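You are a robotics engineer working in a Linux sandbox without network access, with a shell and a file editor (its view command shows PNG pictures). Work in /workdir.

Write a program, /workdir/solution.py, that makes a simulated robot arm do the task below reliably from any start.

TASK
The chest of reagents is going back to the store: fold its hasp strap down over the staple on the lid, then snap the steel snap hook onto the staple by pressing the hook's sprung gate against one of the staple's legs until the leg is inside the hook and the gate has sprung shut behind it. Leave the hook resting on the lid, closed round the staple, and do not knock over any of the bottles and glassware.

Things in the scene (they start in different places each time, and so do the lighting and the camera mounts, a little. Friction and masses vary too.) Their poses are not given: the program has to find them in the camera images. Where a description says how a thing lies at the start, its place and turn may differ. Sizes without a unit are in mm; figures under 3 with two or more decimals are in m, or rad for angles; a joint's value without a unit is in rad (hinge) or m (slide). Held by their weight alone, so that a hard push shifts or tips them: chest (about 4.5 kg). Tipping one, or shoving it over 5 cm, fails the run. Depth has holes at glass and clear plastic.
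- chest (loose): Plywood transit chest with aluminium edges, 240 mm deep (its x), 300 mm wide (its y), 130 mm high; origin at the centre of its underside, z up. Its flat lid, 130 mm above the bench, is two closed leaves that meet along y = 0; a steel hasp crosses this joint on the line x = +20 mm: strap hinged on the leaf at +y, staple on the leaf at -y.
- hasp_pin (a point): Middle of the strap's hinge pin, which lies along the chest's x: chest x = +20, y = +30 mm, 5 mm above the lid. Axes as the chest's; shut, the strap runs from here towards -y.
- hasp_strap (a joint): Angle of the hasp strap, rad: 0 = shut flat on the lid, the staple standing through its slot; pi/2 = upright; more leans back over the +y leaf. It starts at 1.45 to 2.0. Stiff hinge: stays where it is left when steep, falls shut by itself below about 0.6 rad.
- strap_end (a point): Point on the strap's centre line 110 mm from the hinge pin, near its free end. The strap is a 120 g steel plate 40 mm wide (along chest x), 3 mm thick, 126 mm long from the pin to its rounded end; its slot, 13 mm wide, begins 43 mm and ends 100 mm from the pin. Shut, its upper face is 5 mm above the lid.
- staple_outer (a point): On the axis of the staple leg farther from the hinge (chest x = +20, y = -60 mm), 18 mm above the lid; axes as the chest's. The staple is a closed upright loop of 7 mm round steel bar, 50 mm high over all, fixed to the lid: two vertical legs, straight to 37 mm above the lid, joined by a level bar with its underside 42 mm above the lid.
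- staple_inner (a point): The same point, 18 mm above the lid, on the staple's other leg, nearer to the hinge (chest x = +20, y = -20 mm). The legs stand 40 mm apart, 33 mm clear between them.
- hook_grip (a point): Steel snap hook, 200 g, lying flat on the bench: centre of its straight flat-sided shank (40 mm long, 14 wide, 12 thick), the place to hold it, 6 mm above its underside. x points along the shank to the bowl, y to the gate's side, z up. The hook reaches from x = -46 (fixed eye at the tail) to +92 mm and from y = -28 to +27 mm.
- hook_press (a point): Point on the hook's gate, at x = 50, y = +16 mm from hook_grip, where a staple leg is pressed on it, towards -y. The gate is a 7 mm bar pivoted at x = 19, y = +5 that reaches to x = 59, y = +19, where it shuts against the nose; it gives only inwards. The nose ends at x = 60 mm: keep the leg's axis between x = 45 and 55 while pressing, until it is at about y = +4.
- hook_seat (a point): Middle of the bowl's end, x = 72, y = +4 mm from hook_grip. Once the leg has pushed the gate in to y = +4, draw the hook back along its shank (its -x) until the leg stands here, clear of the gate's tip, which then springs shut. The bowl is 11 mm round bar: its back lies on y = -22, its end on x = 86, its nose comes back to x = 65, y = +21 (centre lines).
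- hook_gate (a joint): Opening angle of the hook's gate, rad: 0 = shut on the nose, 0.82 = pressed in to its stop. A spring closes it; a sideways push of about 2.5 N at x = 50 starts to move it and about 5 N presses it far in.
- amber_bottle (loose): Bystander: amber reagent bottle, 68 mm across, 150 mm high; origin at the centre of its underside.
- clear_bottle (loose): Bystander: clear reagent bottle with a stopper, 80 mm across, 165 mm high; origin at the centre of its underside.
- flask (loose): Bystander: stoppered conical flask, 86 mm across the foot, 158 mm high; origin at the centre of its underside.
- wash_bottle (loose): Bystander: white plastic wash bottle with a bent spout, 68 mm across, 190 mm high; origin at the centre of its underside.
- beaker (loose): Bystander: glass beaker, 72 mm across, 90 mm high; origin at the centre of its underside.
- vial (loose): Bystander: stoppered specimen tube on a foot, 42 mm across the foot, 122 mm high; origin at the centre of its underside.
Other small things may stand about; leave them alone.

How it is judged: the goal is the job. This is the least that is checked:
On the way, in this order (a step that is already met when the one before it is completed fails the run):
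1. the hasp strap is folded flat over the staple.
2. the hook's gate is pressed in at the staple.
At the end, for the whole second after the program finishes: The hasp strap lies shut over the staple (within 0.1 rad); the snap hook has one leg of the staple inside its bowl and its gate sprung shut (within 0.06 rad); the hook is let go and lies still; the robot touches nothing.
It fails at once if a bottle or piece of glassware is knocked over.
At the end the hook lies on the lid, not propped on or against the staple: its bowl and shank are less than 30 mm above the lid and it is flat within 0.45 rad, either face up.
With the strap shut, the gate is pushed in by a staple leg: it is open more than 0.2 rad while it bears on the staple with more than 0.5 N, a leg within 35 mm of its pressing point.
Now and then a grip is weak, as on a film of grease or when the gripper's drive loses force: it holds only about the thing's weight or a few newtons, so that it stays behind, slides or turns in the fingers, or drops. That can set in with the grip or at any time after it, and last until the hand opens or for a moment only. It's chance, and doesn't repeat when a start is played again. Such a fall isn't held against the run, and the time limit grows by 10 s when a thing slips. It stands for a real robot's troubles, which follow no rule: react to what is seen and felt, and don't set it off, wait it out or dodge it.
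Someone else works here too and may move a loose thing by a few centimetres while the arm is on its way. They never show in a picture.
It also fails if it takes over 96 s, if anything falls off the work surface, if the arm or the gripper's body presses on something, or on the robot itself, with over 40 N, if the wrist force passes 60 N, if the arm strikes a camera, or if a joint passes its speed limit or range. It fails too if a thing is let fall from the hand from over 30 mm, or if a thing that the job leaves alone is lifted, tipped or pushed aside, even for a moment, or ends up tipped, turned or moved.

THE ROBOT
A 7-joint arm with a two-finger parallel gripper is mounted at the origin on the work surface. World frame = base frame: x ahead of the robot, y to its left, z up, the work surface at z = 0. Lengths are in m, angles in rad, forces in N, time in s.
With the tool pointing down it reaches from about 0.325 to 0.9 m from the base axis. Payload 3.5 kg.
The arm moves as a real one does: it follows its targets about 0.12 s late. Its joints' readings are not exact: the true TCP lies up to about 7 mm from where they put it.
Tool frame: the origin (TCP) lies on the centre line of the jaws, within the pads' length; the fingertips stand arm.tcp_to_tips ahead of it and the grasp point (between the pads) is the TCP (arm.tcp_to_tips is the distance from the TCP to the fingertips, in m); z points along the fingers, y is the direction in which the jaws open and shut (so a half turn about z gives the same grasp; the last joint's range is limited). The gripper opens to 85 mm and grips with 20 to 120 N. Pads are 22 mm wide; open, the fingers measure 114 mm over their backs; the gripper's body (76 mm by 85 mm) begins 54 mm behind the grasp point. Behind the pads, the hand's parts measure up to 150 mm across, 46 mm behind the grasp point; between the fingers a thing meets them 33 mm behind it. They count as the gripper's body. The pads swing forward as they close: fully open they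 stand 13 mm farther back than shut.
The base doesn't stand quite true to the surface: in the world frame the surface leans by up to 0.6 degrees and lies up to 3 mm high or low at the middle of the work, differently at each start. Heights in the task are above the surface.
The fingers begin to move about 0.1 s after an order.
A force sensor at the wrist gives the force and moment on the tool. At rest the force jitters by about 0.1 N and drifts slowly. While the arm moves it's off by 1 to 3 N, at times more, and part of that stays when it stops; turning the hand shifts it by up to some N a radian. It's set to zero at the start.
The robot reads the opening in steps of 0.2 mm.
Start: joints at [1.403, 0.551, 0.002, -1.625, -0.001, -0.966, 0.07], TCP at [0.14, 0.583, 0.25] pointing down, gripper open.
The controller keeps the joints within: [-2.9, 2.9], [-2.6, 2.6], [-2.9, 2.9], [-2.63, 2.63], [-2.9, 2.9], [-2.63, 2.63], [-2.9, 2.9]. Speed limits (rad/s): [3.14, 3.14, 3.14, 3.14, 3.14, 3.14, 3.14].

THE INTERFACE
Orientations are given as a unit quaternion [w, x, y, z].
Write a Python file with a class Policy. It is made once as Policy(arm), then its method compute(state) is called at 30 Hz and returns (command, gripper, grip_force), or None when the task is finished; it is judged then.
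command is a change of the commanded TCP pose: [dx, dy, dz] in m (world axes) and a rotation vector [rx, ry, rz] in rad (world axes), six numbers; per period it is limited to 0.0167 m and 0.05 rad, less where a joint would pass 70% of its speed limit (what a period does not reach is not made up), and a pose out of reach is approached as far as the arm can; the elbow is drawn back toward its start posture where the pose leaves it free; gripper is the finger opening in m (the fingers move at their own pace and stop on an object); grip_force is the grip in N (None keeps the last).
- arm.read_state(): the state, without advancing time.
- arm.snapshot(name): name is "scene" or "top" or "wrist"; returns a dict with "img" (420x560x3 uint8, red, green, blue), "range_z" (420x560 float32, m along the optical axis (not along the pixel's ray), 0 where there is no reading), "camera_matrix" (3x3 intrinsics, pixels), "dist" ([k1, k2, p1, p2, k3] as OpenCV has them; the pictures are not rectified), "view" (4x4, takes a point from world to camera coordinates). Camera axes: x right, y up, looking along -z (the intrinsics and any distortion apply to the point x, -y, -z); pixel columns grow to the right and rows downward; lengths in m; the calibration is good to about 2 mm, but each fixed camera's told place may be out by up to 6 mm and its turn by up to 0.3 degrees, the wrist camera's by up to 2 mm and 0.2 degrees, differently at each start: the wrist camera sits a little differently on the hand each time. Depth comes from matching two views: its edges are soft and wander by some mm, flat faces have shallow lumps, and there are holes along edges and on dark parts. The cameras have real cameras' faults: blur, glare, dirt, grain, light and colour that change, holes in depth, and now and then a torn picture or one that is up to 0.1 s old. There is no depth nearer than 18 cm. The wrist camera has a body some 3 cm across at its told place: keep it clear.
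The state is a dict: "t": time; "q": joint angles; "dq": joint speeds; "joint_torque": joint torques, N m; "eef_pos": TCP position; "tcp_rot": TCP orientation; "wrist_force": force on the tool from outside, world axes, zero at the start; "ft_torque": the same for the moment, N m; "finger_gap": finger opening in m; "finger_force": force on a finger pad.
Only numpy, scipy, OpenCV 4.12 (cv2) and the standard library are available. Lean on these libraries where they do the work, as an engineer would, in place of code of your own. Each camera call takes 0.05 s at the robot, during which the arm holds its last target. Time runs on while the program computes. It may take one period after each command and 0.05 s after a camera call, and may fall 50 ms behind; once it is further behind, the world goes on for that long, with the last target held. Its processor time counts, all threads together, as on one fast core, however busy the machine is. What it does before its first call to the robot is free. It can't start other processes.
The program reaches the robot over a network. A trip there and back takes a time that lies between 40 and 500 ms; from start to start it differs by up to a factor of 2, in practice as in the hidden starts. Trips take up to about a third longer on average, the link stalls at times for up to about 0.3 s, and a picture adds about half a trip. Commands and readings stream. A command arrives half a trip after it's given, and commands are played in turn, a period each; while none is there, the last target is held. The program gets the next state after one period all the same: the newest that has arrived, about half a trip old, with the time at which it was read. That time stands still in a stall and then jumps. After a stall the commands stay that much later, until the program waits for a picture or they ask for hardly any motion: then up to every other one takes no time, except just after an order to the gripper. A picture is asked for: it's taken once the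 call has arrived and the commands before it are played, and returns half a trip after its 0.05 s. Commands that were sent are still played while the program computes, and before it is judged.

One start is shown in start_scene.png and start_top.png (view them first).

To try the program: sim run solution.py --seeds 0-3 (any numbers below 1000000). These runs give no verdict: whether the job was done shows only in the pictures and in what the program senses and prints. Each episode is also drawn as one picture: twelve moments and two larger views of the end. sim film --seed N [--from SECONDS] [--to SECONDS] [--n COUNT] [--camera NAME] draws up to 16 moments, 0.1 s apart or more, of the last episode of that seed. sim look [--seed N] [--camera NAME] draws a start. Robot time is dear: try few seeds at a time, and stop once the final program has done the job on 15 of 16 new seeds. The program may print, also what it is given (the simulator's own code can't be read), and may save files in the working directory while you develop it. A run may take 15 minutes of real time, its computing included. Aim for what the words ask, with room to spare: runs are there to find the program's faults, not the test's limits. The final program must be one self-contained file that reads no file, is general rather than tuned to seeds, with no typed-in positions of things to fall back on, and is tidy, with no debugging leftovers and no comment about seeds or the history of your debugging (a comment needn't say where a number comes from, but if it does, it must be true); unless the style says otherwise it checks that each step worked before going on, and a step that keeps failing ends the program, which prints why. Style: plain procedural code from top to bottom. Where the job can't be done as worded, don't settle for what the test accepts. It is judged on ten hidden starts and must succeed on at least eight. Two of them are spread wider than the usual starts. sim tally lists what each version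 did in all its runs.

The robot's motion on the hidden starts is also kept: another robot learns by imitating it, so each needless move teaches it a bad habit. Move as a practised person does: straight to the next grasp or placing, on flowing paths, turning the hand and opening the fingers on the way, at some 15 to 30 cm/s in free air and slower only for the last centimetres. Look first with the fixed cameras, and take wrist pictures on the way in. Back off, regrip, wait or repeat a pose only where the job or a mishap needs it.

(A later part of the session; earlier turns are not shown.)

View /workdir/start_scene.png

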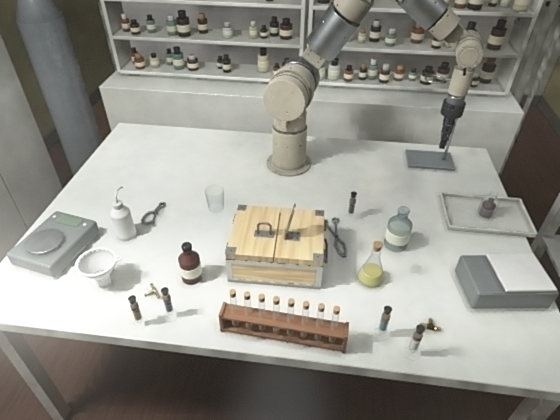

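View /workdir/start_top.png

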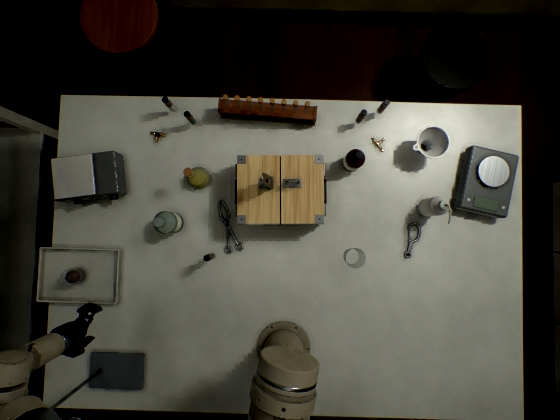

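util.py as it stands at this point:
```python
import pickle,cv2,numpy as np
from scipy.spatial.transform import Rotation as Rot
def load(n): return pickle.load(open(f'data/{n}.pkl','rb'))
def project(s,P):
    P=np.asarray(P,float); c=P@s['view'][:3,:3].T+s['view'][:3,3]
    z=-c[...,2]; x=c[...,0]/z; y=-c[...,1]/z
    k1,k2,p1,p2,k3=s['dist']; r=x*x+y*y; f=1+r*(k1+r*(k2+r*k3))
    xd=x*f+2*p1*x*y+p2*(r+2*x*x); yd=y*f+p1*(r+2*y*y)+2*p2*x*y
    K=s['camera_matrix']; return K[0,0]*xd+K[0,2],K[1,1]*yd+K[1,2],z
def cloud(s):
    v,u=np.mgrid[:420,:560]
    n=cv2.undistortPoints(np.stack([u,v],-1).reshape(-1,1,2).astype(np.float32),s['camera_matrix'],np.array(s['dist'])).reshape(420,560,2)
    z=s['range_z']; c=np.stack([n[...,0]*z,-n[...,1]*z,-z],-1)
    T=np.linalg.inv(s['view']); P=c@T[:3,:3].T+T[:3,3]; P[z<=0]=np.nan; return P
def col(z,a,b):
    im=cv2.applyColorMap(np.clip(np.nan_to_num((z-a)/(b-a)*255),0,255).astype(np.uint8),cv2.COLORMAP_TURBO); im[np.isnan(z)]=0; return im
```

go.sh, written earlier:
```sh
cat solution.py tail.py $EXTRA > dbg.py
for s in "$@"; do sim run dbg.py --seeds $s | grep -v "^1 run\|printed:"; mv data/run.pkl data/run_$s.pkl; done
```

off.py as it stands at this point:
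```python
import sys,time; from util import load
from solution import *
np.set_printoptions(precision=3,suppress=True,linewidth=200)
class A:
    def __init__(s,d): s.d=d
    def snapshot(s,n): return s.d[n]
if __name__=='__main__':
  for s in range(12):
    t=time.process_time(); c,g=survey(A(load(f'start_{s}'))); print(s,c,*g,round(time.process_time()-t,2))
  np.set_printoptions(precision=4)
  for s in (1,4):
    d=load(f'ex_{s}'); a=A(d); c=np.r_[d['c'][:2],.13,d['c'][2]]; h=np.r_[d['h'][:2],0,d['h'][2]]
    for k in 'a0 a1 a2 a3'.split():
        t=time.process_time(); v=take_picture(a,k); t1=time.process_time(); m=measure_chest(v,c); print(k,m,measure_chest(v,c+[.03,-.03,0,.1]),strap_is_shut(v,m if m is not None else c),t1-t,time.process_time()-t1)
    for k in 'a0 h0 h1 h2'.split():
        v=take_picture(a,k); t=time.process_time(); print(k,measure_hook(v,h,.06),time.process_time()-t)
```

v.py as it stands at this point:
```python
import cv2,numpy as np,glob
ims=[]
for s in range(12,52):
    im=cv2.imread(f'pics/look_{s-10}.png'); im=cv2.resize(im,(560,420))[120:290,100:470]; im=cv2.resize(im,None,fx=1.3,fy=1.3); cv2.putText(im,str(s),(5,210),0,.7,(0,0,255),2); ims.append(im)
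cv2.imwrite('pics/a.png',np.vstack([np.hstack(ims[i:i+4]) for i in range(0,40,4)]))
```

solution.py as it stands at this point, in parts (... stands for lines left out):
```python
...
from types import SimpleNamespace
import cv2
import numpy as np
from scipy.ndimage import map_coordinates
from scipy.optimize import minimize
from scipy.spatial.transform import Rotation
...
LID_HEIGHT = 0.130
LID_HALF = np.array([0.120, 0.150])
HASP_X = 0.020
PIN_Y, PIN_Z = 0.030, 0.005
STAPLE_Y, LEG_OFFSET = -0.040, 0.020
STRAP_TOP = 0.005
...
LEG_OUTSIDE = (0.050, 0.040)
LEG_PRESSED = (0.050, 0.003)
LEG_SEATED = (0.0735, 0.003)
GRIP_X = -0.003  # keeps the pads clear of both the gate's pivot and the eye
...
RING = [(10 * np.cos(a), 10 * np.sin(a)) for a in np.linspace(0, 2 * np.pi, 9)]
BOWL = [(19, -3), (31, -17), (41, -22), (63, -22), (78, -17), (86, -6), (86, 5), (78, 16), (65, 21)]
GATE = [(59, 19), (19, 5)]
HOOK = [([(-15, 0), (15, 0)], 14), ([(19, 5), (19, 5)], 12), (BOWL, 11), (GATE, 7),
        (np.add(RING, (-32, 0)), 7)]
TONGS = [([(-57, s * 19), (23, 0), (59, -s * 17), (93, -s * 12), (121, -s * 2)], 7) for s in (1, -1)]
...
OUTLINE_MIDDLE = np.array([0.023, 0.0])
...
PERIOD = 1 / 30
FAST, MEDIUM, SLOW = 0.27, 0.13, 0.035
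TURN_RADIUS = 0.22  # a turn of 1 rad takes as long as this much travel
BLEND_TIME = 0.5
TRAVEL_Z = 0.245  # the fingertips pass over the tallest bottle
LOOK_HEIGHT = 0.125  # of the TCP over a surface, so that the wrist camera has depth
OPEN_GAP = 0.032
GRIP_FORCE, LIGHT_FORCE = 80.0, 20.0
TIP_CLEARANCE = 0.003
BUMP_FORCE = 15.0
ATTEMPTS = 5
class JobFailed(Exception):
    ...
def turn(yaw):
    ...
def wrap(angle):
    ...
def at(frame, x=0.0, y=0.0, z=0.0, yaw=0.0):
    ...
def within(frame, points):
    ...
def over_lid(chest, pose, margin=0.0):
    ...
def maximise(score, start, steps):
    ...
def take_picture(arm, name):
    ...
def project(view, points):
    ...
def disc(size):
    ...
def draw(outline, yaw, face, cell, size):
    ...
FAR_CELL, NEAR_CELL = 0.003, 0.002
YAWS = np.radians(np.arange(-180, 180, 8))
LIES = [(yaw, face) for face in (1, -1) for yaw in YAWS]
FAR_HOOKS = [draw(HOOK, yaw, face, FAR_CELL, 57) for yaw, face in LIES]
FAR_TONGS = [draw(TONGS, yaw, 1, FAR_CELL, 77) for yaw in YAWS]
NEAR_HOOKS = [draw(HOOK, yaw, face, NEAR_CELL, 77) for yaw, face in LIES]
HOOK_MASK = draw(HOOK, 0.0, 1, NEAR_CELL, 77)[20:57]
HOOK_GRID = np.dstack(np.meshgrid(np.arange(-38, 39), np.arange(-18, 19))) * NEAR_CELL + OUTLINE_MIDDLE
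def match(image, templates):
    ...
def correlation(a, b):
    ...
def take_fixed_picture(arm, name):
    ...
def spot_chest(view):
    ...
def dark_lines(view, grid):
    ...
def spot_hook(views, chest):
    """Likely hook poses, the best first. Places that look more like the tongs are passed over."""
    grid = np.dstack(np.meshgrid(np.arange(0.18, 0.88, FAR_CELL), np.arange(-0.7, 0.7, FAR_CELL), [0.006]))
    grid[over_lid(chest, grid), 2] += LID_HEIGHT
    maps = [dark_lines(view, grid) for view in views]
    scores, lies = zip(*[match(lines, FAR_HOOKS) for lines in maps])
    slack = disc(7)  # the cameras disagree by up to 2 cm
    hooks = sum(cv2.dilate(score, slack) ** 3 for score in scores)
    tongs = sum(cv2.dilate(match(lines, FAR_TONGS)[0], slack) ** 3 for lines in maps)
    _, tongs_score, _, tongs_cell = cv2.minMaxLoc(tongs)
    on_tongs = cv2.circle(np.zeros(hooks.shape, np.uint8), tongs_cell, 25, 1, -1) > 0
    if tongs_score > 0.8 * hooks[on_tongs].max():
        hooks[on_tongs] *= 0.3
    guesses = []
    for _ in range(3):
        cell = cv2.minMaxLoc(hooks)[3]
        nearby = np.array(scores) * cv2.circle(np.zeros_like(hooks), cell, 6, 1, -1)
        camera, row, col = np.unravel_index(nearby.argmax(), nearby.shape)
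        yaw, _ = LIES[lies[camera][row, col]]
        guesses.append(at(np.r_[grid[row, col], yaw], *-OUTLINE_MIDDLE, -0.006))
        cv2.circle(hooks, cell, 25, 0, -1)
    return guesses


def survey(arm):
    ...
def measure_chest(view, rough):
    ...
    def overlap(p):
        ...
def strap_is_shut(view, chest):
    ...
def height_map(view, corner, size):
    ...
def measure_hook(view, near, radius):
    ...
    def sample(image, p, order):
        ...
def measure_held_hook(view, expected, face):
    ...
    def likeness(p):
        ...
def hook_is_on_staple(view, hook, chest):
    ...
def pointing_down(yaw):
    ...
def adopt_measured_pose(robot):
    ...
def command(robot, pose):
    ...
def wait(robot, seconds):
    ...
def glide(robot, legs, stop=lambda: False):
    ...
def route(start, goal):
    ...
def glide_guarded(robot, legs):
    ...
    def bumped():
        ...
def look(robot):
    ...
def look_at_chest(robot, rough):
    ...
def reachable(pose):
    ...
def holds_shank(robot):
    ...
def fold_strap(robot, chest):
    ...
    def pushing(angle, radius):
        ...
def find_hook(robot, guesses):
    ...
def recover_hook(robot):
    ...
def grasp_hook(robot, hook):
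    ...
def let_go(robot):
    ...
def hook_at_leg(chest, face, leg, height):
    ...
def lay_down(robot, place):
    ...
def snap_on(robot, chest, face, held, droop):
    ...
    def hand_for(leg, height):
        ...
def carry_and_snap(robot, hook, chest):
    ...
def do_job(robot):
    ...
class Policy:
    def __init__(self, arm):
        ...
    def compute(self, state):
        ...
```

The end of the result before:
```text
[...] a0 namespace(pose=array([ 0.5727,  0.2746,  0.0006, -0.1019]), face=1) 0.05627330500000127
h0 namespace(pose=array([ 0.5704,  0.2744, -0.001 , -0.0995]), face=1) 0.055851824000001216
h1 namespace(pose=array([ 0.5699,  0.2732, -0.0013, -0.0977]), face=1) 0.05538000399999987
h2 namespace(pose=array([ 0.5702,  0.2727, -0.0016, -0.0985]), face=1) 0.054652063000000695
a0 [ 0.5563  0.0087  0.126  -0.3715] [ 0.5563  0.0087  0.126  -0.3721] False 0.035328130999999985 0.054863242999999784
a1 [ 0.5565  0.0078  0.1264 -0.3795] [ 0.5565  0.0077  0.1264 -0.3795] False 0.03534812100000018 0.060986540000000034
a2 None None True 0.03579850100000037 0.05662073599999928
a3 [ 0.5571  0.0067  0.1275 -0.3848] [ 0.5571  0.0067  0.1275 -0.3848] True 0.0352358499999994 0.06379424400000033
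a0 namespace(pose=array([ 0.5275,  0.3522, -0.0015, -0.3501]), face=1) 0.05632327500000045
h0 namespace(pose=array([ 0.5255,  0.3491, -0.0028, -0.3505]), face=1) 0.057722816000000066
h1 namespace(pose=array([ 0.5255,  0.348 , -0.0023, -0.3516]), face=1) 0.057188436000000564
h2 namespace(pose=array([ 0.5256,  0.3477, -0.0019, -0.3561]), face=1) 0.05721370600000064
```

```bash
cd /workdir; python3 - <<'E'
s=open('solution.py').read()
s=s.replace("np.arange(0.18, 0.88, FAR_CELL), np.arange(-0.7, 0.7, FAR_CELL)","np.arange(0.22, 0.84, FAR_CELL), np.arange(-0.62, 0.62, FAR_CELL)")
open('solution.py','w').write(s)
open('s2.py','w').write(s.replace("        nearby = np.array(scores)","        print(round(hooks.max(),2),round(tongs_score,2),end=' | ')\n        nearby = np.array(scores)"))
E
sed 's/from solution/from s2/' off.py > off2.py; OMP_NUM_THREADS=1 python3 off2.py | head -12; bash go.sh 4
```

```text
0.47 0.73 | 0.27 0.73 | 0.26 0.73 | 0 [ 0.572  0.049  0.13  -0.4  ] [0.489 0.401 0.    0.349] [ 0.797 -0.313  0.    -1.885] [ 0.611 -0.328  0.     1.745] 0.7
1.07 0.71 | 0.29 0.71 | 0.28 0.71 | 1 [ 0.529 -0.056  0.13  -0.128] [ 0.572  0.276  0.    -0.07 ] [ 0.791 -0.314  0.    -2.025] [0.683 0.25  0.    2.862] 0.66
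0.87 0.68 | 0.43 0.68 | 0.3 0.68 | 2 [ 0.565  0.003  0.13  -0.185] [ 0.494  0.441  0.    -0.489] [0.592 0.388 0.    2.723] [ 0.803 -0.443  0.    -2.025] 0.66
0.81 1.24 | 0.41 1.24 | 0.32 1.24 | 3 [ 0.501  0.015  0.13  -0.167] [ 0.459  0.435  0.    -0.349] [ 0.567 -0.38   0.    -3.142] [0.572 0.394 0.    2.862] 0.69
1.08 0.68 | 0.28 0.68 | 0.25 0.68 | 4 [ 0.551  0.003  0.13  -0.382] [ 0.522  0.345  0.    -0.349] [ 0.245 -0.376  0.     0.489] [0.398 0.341 0.    1.745] 0.65
1.28 0.67 | 0.35 0.67 | 0.27 0.67 | 5 [0.539 0.139 0.13  0.372] [ 0.413 -0.417  0.    -0.489] [ 0.517 -0.476  0.     2.723] [ 0.805  0.522  0.    -2.304] 0.66
0.78 0.51 | 0.28 0.51 | 0.25 0.51 | 6 [ 0.457 -0.002  0.13   0.32 ] [ 0.498 -0.273  0.    -0.209] [ 0.507 -0.509  0.     2.583] [ 0.776 -0.333  0.     0.768] 0.67
0.77 0.96 | 0.29 0.96 | 0.27 0.96 | 7 [ 0.448  0.013  0.13  -0.575] [0.56  0.266 0.    0.489] [ 0.686 -0.285  0.     1.885] [ 0.313  0.451  0.    -1.187] 0.7
0.78 0.43 | 0.31 0.43 | 0.28 0.43 | 8 [ 0.588  0.104  0.13  -0.079] [ 0.594 -0.255  0.    -0.209] [ 0.699 -0.257  0.    -3.002] [ 0.797 -0.317  0.    -2.025] 0.65
0.92 0.82 | 0.31 0.82 | 0.23 0.82 | 9 [ 0.611 -0.078  0.13  -0.172] [ 0.506 -0.319  0.     0.489] [ 0.569 -0.475  0.    -2.164] [0.811 0.491 0.    2.304] 0.67
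0.99 0.85 | 0.33 0.85 | 0.27 0.85 | 10 [ 0.63   0.009  0.13  -0.133] [0.495 0.389 0.    0.349] [0.374 0.351 0.    1.885] [ 0.26  -0.313  0.     0.07 ] 0.68
0.56 0.52 | 0.27 0.52 | 0.21 0.52 | 11 [0.513 0.097 0.13  0.043] [ 0.374 -0.423  0.    -0.489] [ 0.574 -0.395  0.     1.187] [0.808 0.479 0.    2.304] 0.67
seed 4: ran (21.67 s, 1.14 s of it while the program computed)
  peaks (forces smoothed over 0.04 s; joint_speed as a share of its limit): {'wrist_N': 13.89, 'joint_speed': 0.19}
    0.0 #1 spot_chest [ 0.5513  0.0031  0.13   -0.3818] | 4ms
    0.0 #1 spot_hook [array([ 0.5224,  0.3449,  0.    , -0.3491]), array([ 0.2447, -0.3758,  0.    ,  0.4887]), array([0.398 , 0.3413, 0.    , 1.7453])] | 625ms
    4.6 #2 measure_chest [ 0.5559  0.0078  0.1261 -0.3722] | [ 0.5527  0.0064 -0.3722] 94.67 22ms
    7.2 #3 strap_is_shut True | 1ms
    10.2 #4 measure_hook namespace(pose=array([ 0.5258,  0.3478, -0.0023, -0.3512]), face=1) | [ 0.5258  0.3478 -0.3512] 0.95 58ms
    15.3 #5 measure_chest [ 0.5565  0.0054  0.1281 -0.3793] | [ 0.5586  0.0071 -0.3793] 91.59 22ms
    15.3 #5 measure_held_hook (array([ 0.4927, -0.0779,  0.2284, -0.3323]), np.float64(-0.021963089685535155)) | [-0.     -0.0029  0.0393 -0.022 ] 0.98 31ms
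    20.0 #6 measure_hook namespace(pose=array([ 0.4851, -0.0311,  0.1296, -0.4197]), face=1) | [ 0.4851 -0.0311 -0.4197] 0.95 55ms
    20.0 #6 hook_is_on_staple True | 0ms
    Done: the strap is shut and the hook is closed round the staple.
seed 4 drawn, picture: /workdir/pics/film_15_4.png
```

View /workdir/pics/film_15_4.png

```bash
cd /workdir; cat > show.py <<'E'
import sys; from util import *
ims=[]
for a in sys.argv[1:]:
    s,*ks=a.split(':'); d=load(f'run_{s}')
    for k in (map(int,ks) if ks else range(2,len(d['snaps']))):
        x=d['snaps'][k]; z=cloud(x)[...,2]; m=np.nanmedian(z[60:240,200:400]); im=x['img'][:,:,::-1].copy(); cv2.putText(im,f'{s} #{k}',(5,20),0,.7,(0,0,255),2)
        ims+= [im,col(z,m-.01,m+.055)]
while len(ims)%4: ims.append(ims[0]*0)
cv2.imwrite('pics/a.png',cv2.resize(np.vstack([np.hstack(ims[i:i+4]) for i in range(0,len(ims),4)]),None,fx=.8,fy=.8,interpolation=cv2.INTER_AREA))
E
cat > lg.py <<'E'
import sys; from util import *
L=np.array(load(f'run_{sys.argv[1]}')['log']); a,b,n=map(float,sys.argv[2:5])
for r in L[(L[:,0]>a)&(L[:,0]<b)][::int(n)]: print('%.2f cmd %.1f %.1f %.1f pos %.1f %.1f %.1f F %.1f %.1f %.1f T %.2f %.2f %.2f gap %.1f ff %.1f g %.0f'%(r[0],*r[1:4]*1e3,*r[5:8]*1e3,*r[8:14],r[14]*1e3,r[15],r[16]*1e3))
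E
python3 show.py 4:3:4:5:6; python3 lg.py 4 11.2 19.6 3
```

View /workdir/pics/a.png

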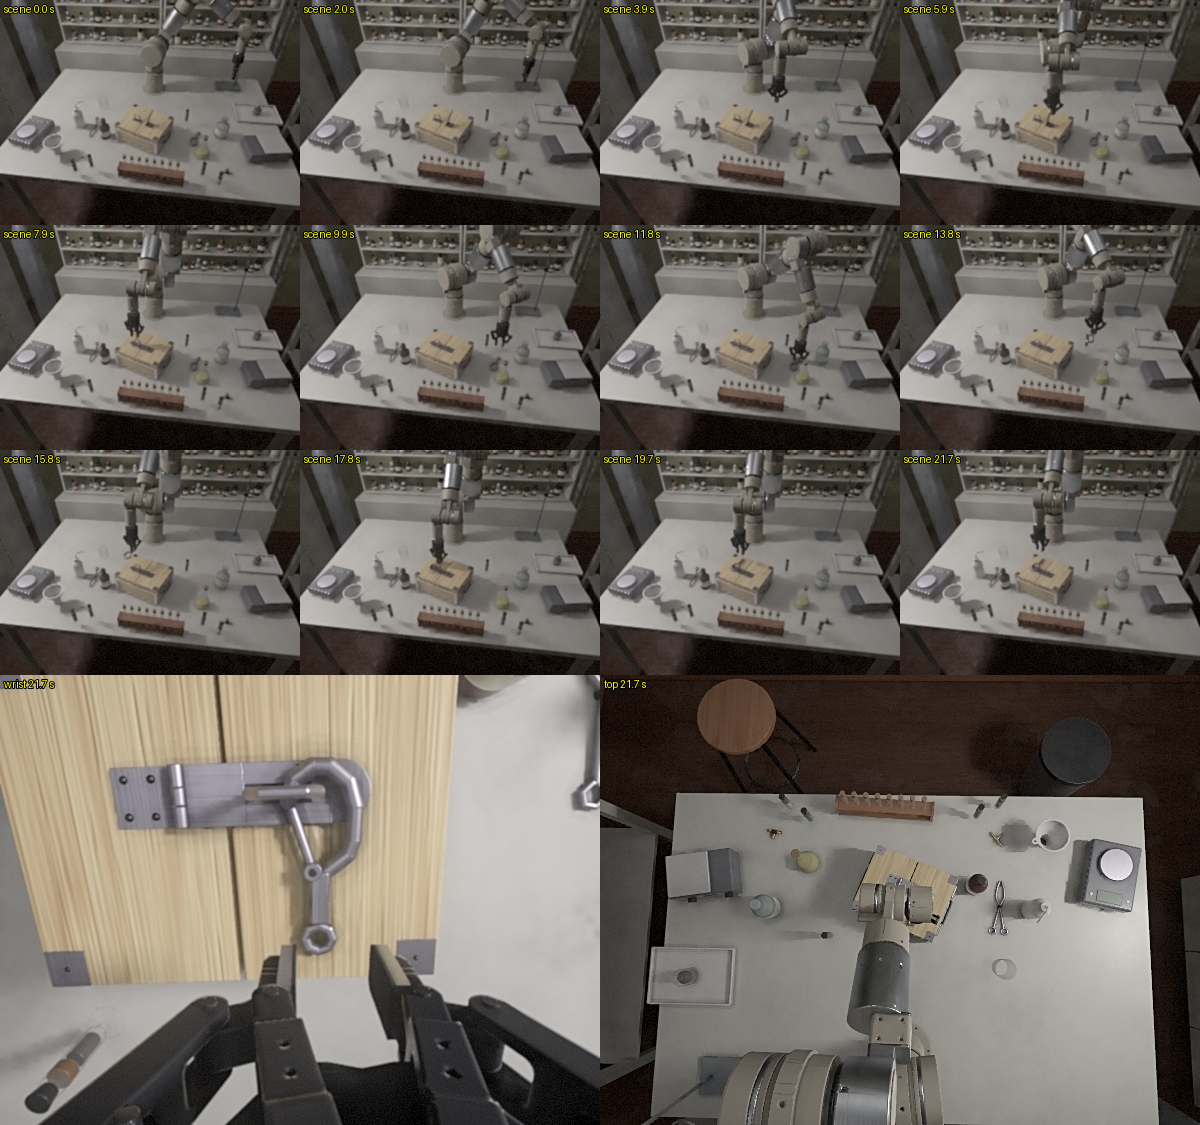

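```text
11.24 cmd 523.0 348.8 34.8 pos 521.8 347.3 63.9 F -0.4 1.6 -0.3 T 0.06 -0.01 -0.02 gap 32.0 ff 0.0 g 32
11.33 cmd 523.0 348.8 29.3 pos 521.6 347.5 49.5 F -0.3 1.3 -1.2 T 0.05 -0.01 -0.02 gap 32.0 ff 0.0 g 32
11.43 cmd 523.0 348.8 25.6 pos 522.1 348.1 39.1 F 0.4 2.0 -0.7 T 0.06 -0.02 -0.02 gap 32.0 ff 0.0 g 32
11.52 cmd 523.0 348.8 22.5 pos 522.3 348.5 33.1 F 0.6 2.1 -0.9 T 0.07 -0.01 -0.01 gap 32.0 ff 0.0 g 32
11.63 cmd 523.0 348.8 20.5 pos 522.7 348.7 27.8 F 0.7 1.6 -0.6 T 0.07 -0.02 -0.02 gap 32.0 ff 0.0 g 32
11.73 cmd 523.0 348.8 19.8 pos 523.0 348.8 24.6 F 0.7 2.2 -0.1 T 0.07 -0.02 -0.01 gap 32.0 ff 0.0 g 32
11.84 cmd 523.0 348.8 19.7 pos 522.9 348.7 21.5 F 0.4 1.5 -0.1 T 0.06 -0.02 -0.02 gap 32.0 ff 0.0 g 32
11.94 cmd 523.0 348.8 19.7 pos 522.7 348.6 19.7 F 0.6 1.6 0.2 T 0.05 -0.01 -0.01 gap 32.0 ff 0.0 g 0
12.03 cmd 523.0 348.8 19.7 pos 522.8 348.5 19.2 F 0.6 1.6 -0.1 T 0.05 -0.01 -0.02 gap 32.0 ff 0.0 g 0
12.14 cmd 523.0 348.8 19.7 pos 523.2 348.9 19.5 F 0.1 2.2 3.1 T 0.21 0.08 -0.02 gap 26.0 ff 1.4 g 0
12.23 cmd 523.0 348.8 19.7 pos 523.5 348.8 20.0 F -4.2 3.3 33.6 T 0.70 0.77 -0.06 gap 12.8 ff 41.5 g 0
12.30 cmd 523.0 348.8 20.8 pos 523.8 349.0 20.1 F -1.4 1.9 17.7 T 0.08 0.39 -0.03 gap 11.4 ff 86.3 g 0
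12.44 cmd 523.0 348.8 26.5 pos 523.8 349.0 20.2 F -1.1 2.3 14.3 T 0.14 0.32 -0.02 gap 11.4 ff 85.4 g 0
12.54 cmd 523.0 348.8 40.7 pos 523.8 349.0 20.1 F -0.7 2.1 12.6 T 0.14 0.25 -0.01 gap 11.4 ff 85.1 g 0
12.62 cmd 523.0 348.8 62.9 pos 523.8 349.0 20.2 F 1.5 2.2 2.8 T 0.11 -0.17 -0.01 gap 11.4 ff 83.1 g 0
12.72 cmd 523.0 348.8 89.1 pos 521.2 347.6 22.1 F -0.3 1.9 -3.7 T 0.06 0.11 -0.02 gap 11.4 ff 81.4 g 0
12.84 cmd 523.0 348.8 116.1 pos 520.7 347.3 36.3 F 0.7 2.0 -3.3 T 0.12 0.04 -0.01 gap 11.4 ff 81.4 g 0
12.93 cmd 523.0 348.8 143.1 pos 521.1 347.6 54.5 F 0.2 1.3 -2.5 T 0.09 0.06 -0.02 gap 11.4 ff 81.4 g 0
13.04 cmd 523.0 348.8 170.1 pos 522.1 348.3 85.3 F 1.1 1.7 -2.1 T 0.09 0.05 -0.02 gap 11.4 ff 81.4 g 0
13.14 cmd 523.0 348.7 197.0 pos 522.3 348.4 112.8 F 0.6 1.7 -3.3 T 0.10 0.07 -0.03 gap 11.4 ff 81.4 g 0
13.24 cmd 522.8 346.1 221.4 pos 522.3 348.1 140.1 F 0.2 3.0 -2.8 T 0.10 0.06 -0.02 gap 11.4 ff 81.4 g 0
13.33 cmd 522.0 335.5 237.9 pos 522.3 347.8 164.9 F -1.6 2.6 -1.3 T 0.09 0.05 -0.01 gap 11.4 ff 81.4 g 0
13.44 cmd 520.5 315.0 244.6 pos 522.1 347.8 194.1 F 1.4 2.6 -0.6 T 0.11 0.06 -0.01 gap 11.4 ff 81.4 g 0
13.54 cmd 518.6 288.9 245.9 pos 522.2 346.0 219.0 F 1.2 2.8 -2.0 T 0.17 0.05 -0.01 gap 11.4 ff 81.4 g 0
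13.63 cmd 516.6 262.0 246.2 pos 521.9 338.6 235.8 F -0.5 4.1 -1.3 T 0.20 0.09 -0.02 gap 11.4 ff 81.4 g 0
13.72 cmd 514.6 235.1 246.6 pos 521.0 322.6 244.0 F 0.8 3.3 -0.8 T 0.27 -0.02 0.00 gap 11.4 ff 81.4 g 0
13.84 cmd 512.6 208.1 247.0 pos 517.8 290.7 245.3 F 1.5 1.3 -1.8 T 0.08 0.04 -0.02 gap 11.4 ff 81.4 g 0
13.93 cmd 510.6 181.2 247.4 pos 516.0 268.2 245.8 F 0.0 1.8 -2.2 T 0.11 0.05 -0.02 gap 11.4 ff 81.4 g 0
14.04 cmd 508.6 154.3 247.8 pos 513.7 236.8 246.5 F 0.8 3.8 -2.2 T 0.10 0.05 -0.02 gap 11.4 ff 81.4 g 0
14.13 cmd 506.6 127.4 248.2 pos 511.8 212.1 247.0 F 1.6 3.7 -2.1 T 0.10 0.06 -0.02 gap 11.4 ff 81.4 g 0
14.23 cmd 504.6 100.5 248.6 pos 509.8 185.2 247.5 F -0.1 1.3 -1.7 T 0.10 0.07 -0.02 gap 11.4 ff 81.4 g 0
14.34 cmd 502.6 73.5 248.9 pos 507.6 156.2 248.0 F -1.0 1.1 -3.2 T 0.10 0.06 -0.01 gap 11.4 ff 81.4 g 0
14.43 cmd 500.6 46.6 249.3 pos 505.9 133.8 248.4 F 1.1 0.7 -1.3 T 0.10 0.06 -0.02 gap 11.4 ff 81.4 g 0
14.52 cmd 498.6 19.7 249.7 pos 504.0 109.2 248.8 F 0.7 0.7 -0.9 T 0.10 0.06 -0.02 gap 11.4 ff 81.4 g 0
14.63 cmd 496.6 -7.2 250.1 pos 501.6 77.9 249.3 F 0.4 2.0 -1.6 T 0.11 0.05 -0.02 gap 11.4 ff 81.4 g 0
14.73 cmd 494.6 -33.8 250.5 pos 499.6 51.0 249.8 F 0.4 2.0 -2.8 T 0.10 0.05 -0.02 gap 11.4 ff 81.4 g 0
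14.83 cmd 492.9 -56.5 250.8 pos 497.5 24.2 250.2 F 0.6 1.2 -2.1 T 0.10 0.06 -0.02 gap 11.4 ff 81.4 g 0
14.94 cmd 491.9 -70.0 251.0 pos 495.3 -4.9 250.6 F -0.2 2.3 -3.0 T 0.09 0.05 -0.01 gap 11.4 ff 81.4 g 0
15.04 cmd 491.6 -74.1 251.1 pos 493.3 -31.4 251.0 F 0.3 0.9 -2.1 T 0.07 0.05 -0.01 gap 11.4 ff 81.4 g 0
15.14 cmd 491.6 -74.4 251.1 pos 490.8 -54.8 251.1 F 0.2 1.5 -4.3 T -0.00 0.10 -0.02 gap 11.4 ff 81.4 g 0
15.22 cmd 491.6 -74.4 251.1 pos 490.0 -67.1 251.6 F 0.5 0.3 -2.5 T -0.04 0.06 -0.03 gap 11.4 ff 81.4 g 0
15.34 cmd 491.0 -74.2 250.4 pos 490.2 -74.7 251.3 F 0.9 1.1 -2.1 T 0.06 0.04 -0.03 gap 11.4 ff 81.4 g 0
15.77 cmd 490.9 -74.1 248.2 pos 491.2 -74.2 250.3 F 0.3 1.7 -2.1 T 0.09 0.05 -0.02 gap 11.4 ff 81.4 g 0
15.88 cmd 490.7 -73.7 238.7 pos 491.2 -74.4 250.2 F 0.4 1.7 -1.9 T 0.09 0.06 -0.01 gap 11.4 ff 81.4 g 0
15.98 cmd 490.4 -73.1 221.5 pos 491.9 -74.7 249.9 F 0.3 1.5 -1.9 T 0.10 0.04 -0.02 gap 11.4 ff 81.4 g 0
16.09 cmd 490.2 -72.7 203.2 pos 492.5 -74.9 244.9 F 0.3 1.2 -1.7 T 0.08 0.04 -0.02 gap 11.4 ff 81.4 g 0
16.18 cmd 490.1 -72.5 188.4 pos 490.6 -74.1 234.8 F -1.3 2.5 -3.4 T 0.14 0.15 -0.02 gap 11.4 ff 81.4 g 0
16.29 cmd 490.2 -72.3 176.5 pos 492.3 -73.9 223.3 F 0.3 1.4 -0.7 T 0.08 -0.04 -0.02 gap 11.4 ff 81.4 g 0
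16.39 cmd 490.7 -71.0 168.4 pos 490.8 -73.3 205.2 F 0.3 2.2 -2.5 T 0.11 0.06 -0.02 gap 11.4 ff 81.4 g 0
16.48 cmd 491.7 -68.6 165.2 pos 490.0 -73.3 190.5 F -0.5 2.0 -1.7 T 0.10 0.06 -0.02 gap 11.4 ff 81.4 g 0
16.58 cmd 492.9 -65.4 164.7 pos 490.1 -72.9 177.7 F 1.1 -0.5 -3.5 T 0.09 0.04 -0.02 gap 11.4 ff 81.4 g 0
16.69 cmd 494.2 -62.2 164.7 pos 490.4 -71.7 168.5 F 0.9 1.4 -2.8 T 0.11 0.05 -0.02 gap 11.4 ff 81.4 g 0
16.79 cmd 495.5 -58.9 164.7 pos 491.5 -70.2 165.2 F 0.2 1.3 -2.3 T 0.07 0.06 -0.02 gap 11.4 ff 81.4 g 0
16.88 cmd 496.8 -55.7 164.7 pos 492.6 -67.2 164.8 F 0.2 2.2 -2.2 T 0.09 0.06 -0.02 gap 11.4 ff 81.4 g 0
16.98 cmd 498.1 -52.4 164.7 pos 494.2 -63.6 165.0 F 0.4 1.5 -1.7 T 0.10 0.06 -0.01 gap 11.4 ff 81.4 g 0
17.08 cmd 499.4 -49.2 164.7 pos 496.1 -60.1 165.0 F 0.8 1.9 -2.1 T 0.10 0.04 -0.01 gap 11.4 ff 81.4 g 0
17.18 cmd 500.7 -45.9 164.7 pos 497.0 -57.0 164.8 F 0.1 1.7 -2.2 T 0.09 0.06 -0.02 gap 11.4 ff 81.4 g 0
17.28 cmd 501.9 -42.7 164.7 pos 497.7 -54.6 164.7 F -0.6 -1.3 -1.7 T -0.49 0.24 -0.17 gap 11.4 ff 81.4 g 0
17.39 cmd 502.3 -39.8 164.7 pos 499.0 -50.8 164.5 F -0.7 -1.6 -1.8 T -0.54 0.34 -0.19 gap 11.4 ff 81.4 g 0
17.48 cmd 501.1 -37.6 164.7 pos 500.0 -47.7 164.5 F -1.2 -1.7 -2.2 T -0.58 0.47 -0.22 gap 11.4 ff 81.4 g 0
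17.59 cmd 498.5 -36.1 164.7 pos 501.3 -44.1 164.4 F -1.9 -1.6 -2.0 T -0.63 0.54 -0.24 gap 11.4 ff 81.4 g 0
17.69 cmd 495.3 -34.8 164.7 pos 502.2 -41.2 164.5 F -0.7 -2.2 -2.1 T -0.75 0.42 -0.25 gap 11.4 ff 81.4 g 0
17.79 cmd 492.0 -33.5 164.7 pos 501.7 -38.7 164.3 F -0.8 -2.0 -1.9 T -0.71 0.42 -0.25 gap 11.4 ff 81.4 g 0
17.89 cmd 488.8 -32.2 164.7 pos 499.1 -36.7 164.1 F -1.4 -1.3 -2.3 T -0.64 0.43 -0.25 gap 11.4 ff 81.4 g 0
17.99 cmd 485.7 -31.0 164.6 pos 496.1 -34.8 164.3 F -0.8 -1.2 -2.5 T -0.55 0.39 -0.23 gap 11.4 ff 81.4 g 0
18.07 cmd 483.3 -30.0 163.6 pos 493.5 -33.9 164.5 F -0.8 -1.5 -2.0 T -0.51 0.36 -0.22 gap 11.4 ff 81.4 g 0
18.19 cmd 482.2 -29.6 161.3 pos 489.6 -32.5 164.6 F -1.2 -1.0 -2.2 T -0.40 0.41 -0.22 gap 11.4 ff 81.4 g 0
18.29 cmd 481.9 -29.5 158.2 pos 485.3 -30.9 164.2 F -5.3 0.9 -3.1 T -0.09 0.69 -0.13 gap 11.4 ff 81.4 g 0
18.39 cmd 481.9 -29.5 155.5 pos 485.8 -29.6 163.9 F 0.9 1.3 -2.0 T 0.11 -0.01 -0.01 gap 11.4 ff 81.4 g 0
18.49 cmd 481.9 -29.5 154.1 pos 483.8 -29.6 162.1 F 0.1 1.8 -1.9 T 0.10 0.08 -0.02 gap 11.4 ff 81.4 g 0
18.57 cmd 481.9 -29.5 153.8 pos 483.2 -29.7 159.9 F -0.1 1.8 -2.3 T 0.10 0.06 -0.02 gap 11.4 ff 81.4 g 0
18.69 cmd 481.9 -29.5 153.7 pos 482.5 -29.9 155.8 F -0.3 2.4 -0.9 T 0.14 -0.03 -0.00 gap 11.4 ff 81.6 g 32
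18.78 cmd 481.9 -29.5 153.7 pos 482.8 -30.4 154.6 F -0.3 2.4 3.1 T 0.01 -0.12 -0.01 gap 11.4 ff 82.1 g 32
18.87 cmd 481.9 -29.5 153.7 pos 482.9 -30.4 154.3 F -0.5 2.4 5.0 T -0.07 -0.13 -0.03 gap 11.4 ff 82.3 g 32
18.98 cmd 481.9 -29.5 153.8 pos 482.3 -30.2 153.7 F 0.5 1.7 -0.0 T 0.06 -0.01 -0.02 gap 23.6 ff 0.0 g 32
19.09 cmd 481.9 -29.5 156.0 pos 482.2 -30.1 153.6 F 0.6 1.7 0.0 T 0.06 -0.02 -0.01 gap 32.0 ff 0.0 g 32
19.19 cmd 481.9 -29.5 166.1 pos 482.2 -30.1 153.6 F 0.5 1.9 -0.0 T 0.05 -0.01 -0.02 gap 32.0 ff 0.0 g 32
19.28 cmd 481.9 -29.5 186.2 pos 482.1 -30.1 153.6 F 0.8 1.6 -0.4 T 0.06 -0.04 -0.02 gap 32.0 ff 0.0 g 32
19.38 cmd 481.9 -29.5 211.9 pos 480.4 -29.7 156.9 F 0.0 1.8 -0.9 T 0.05 0.01 -0.02 gap 32.0 ff 0.0 g 32
19.49 cmd 481.9 -29.5 234.8 pos 480.8 -29.7 171.9 F 0.5 1.2 -1.5 T 0.07 -0.02 -0.02 gap 32.0 ff 0.0 g 32
19.59 cmd 481.9 -29.5 248.4 pos 481.4 -29.8 194.9 F 0.1 0.9 0.1 T 0.07 -0.01 -0.02 gap 32.0 ff 0.0 g 32
```

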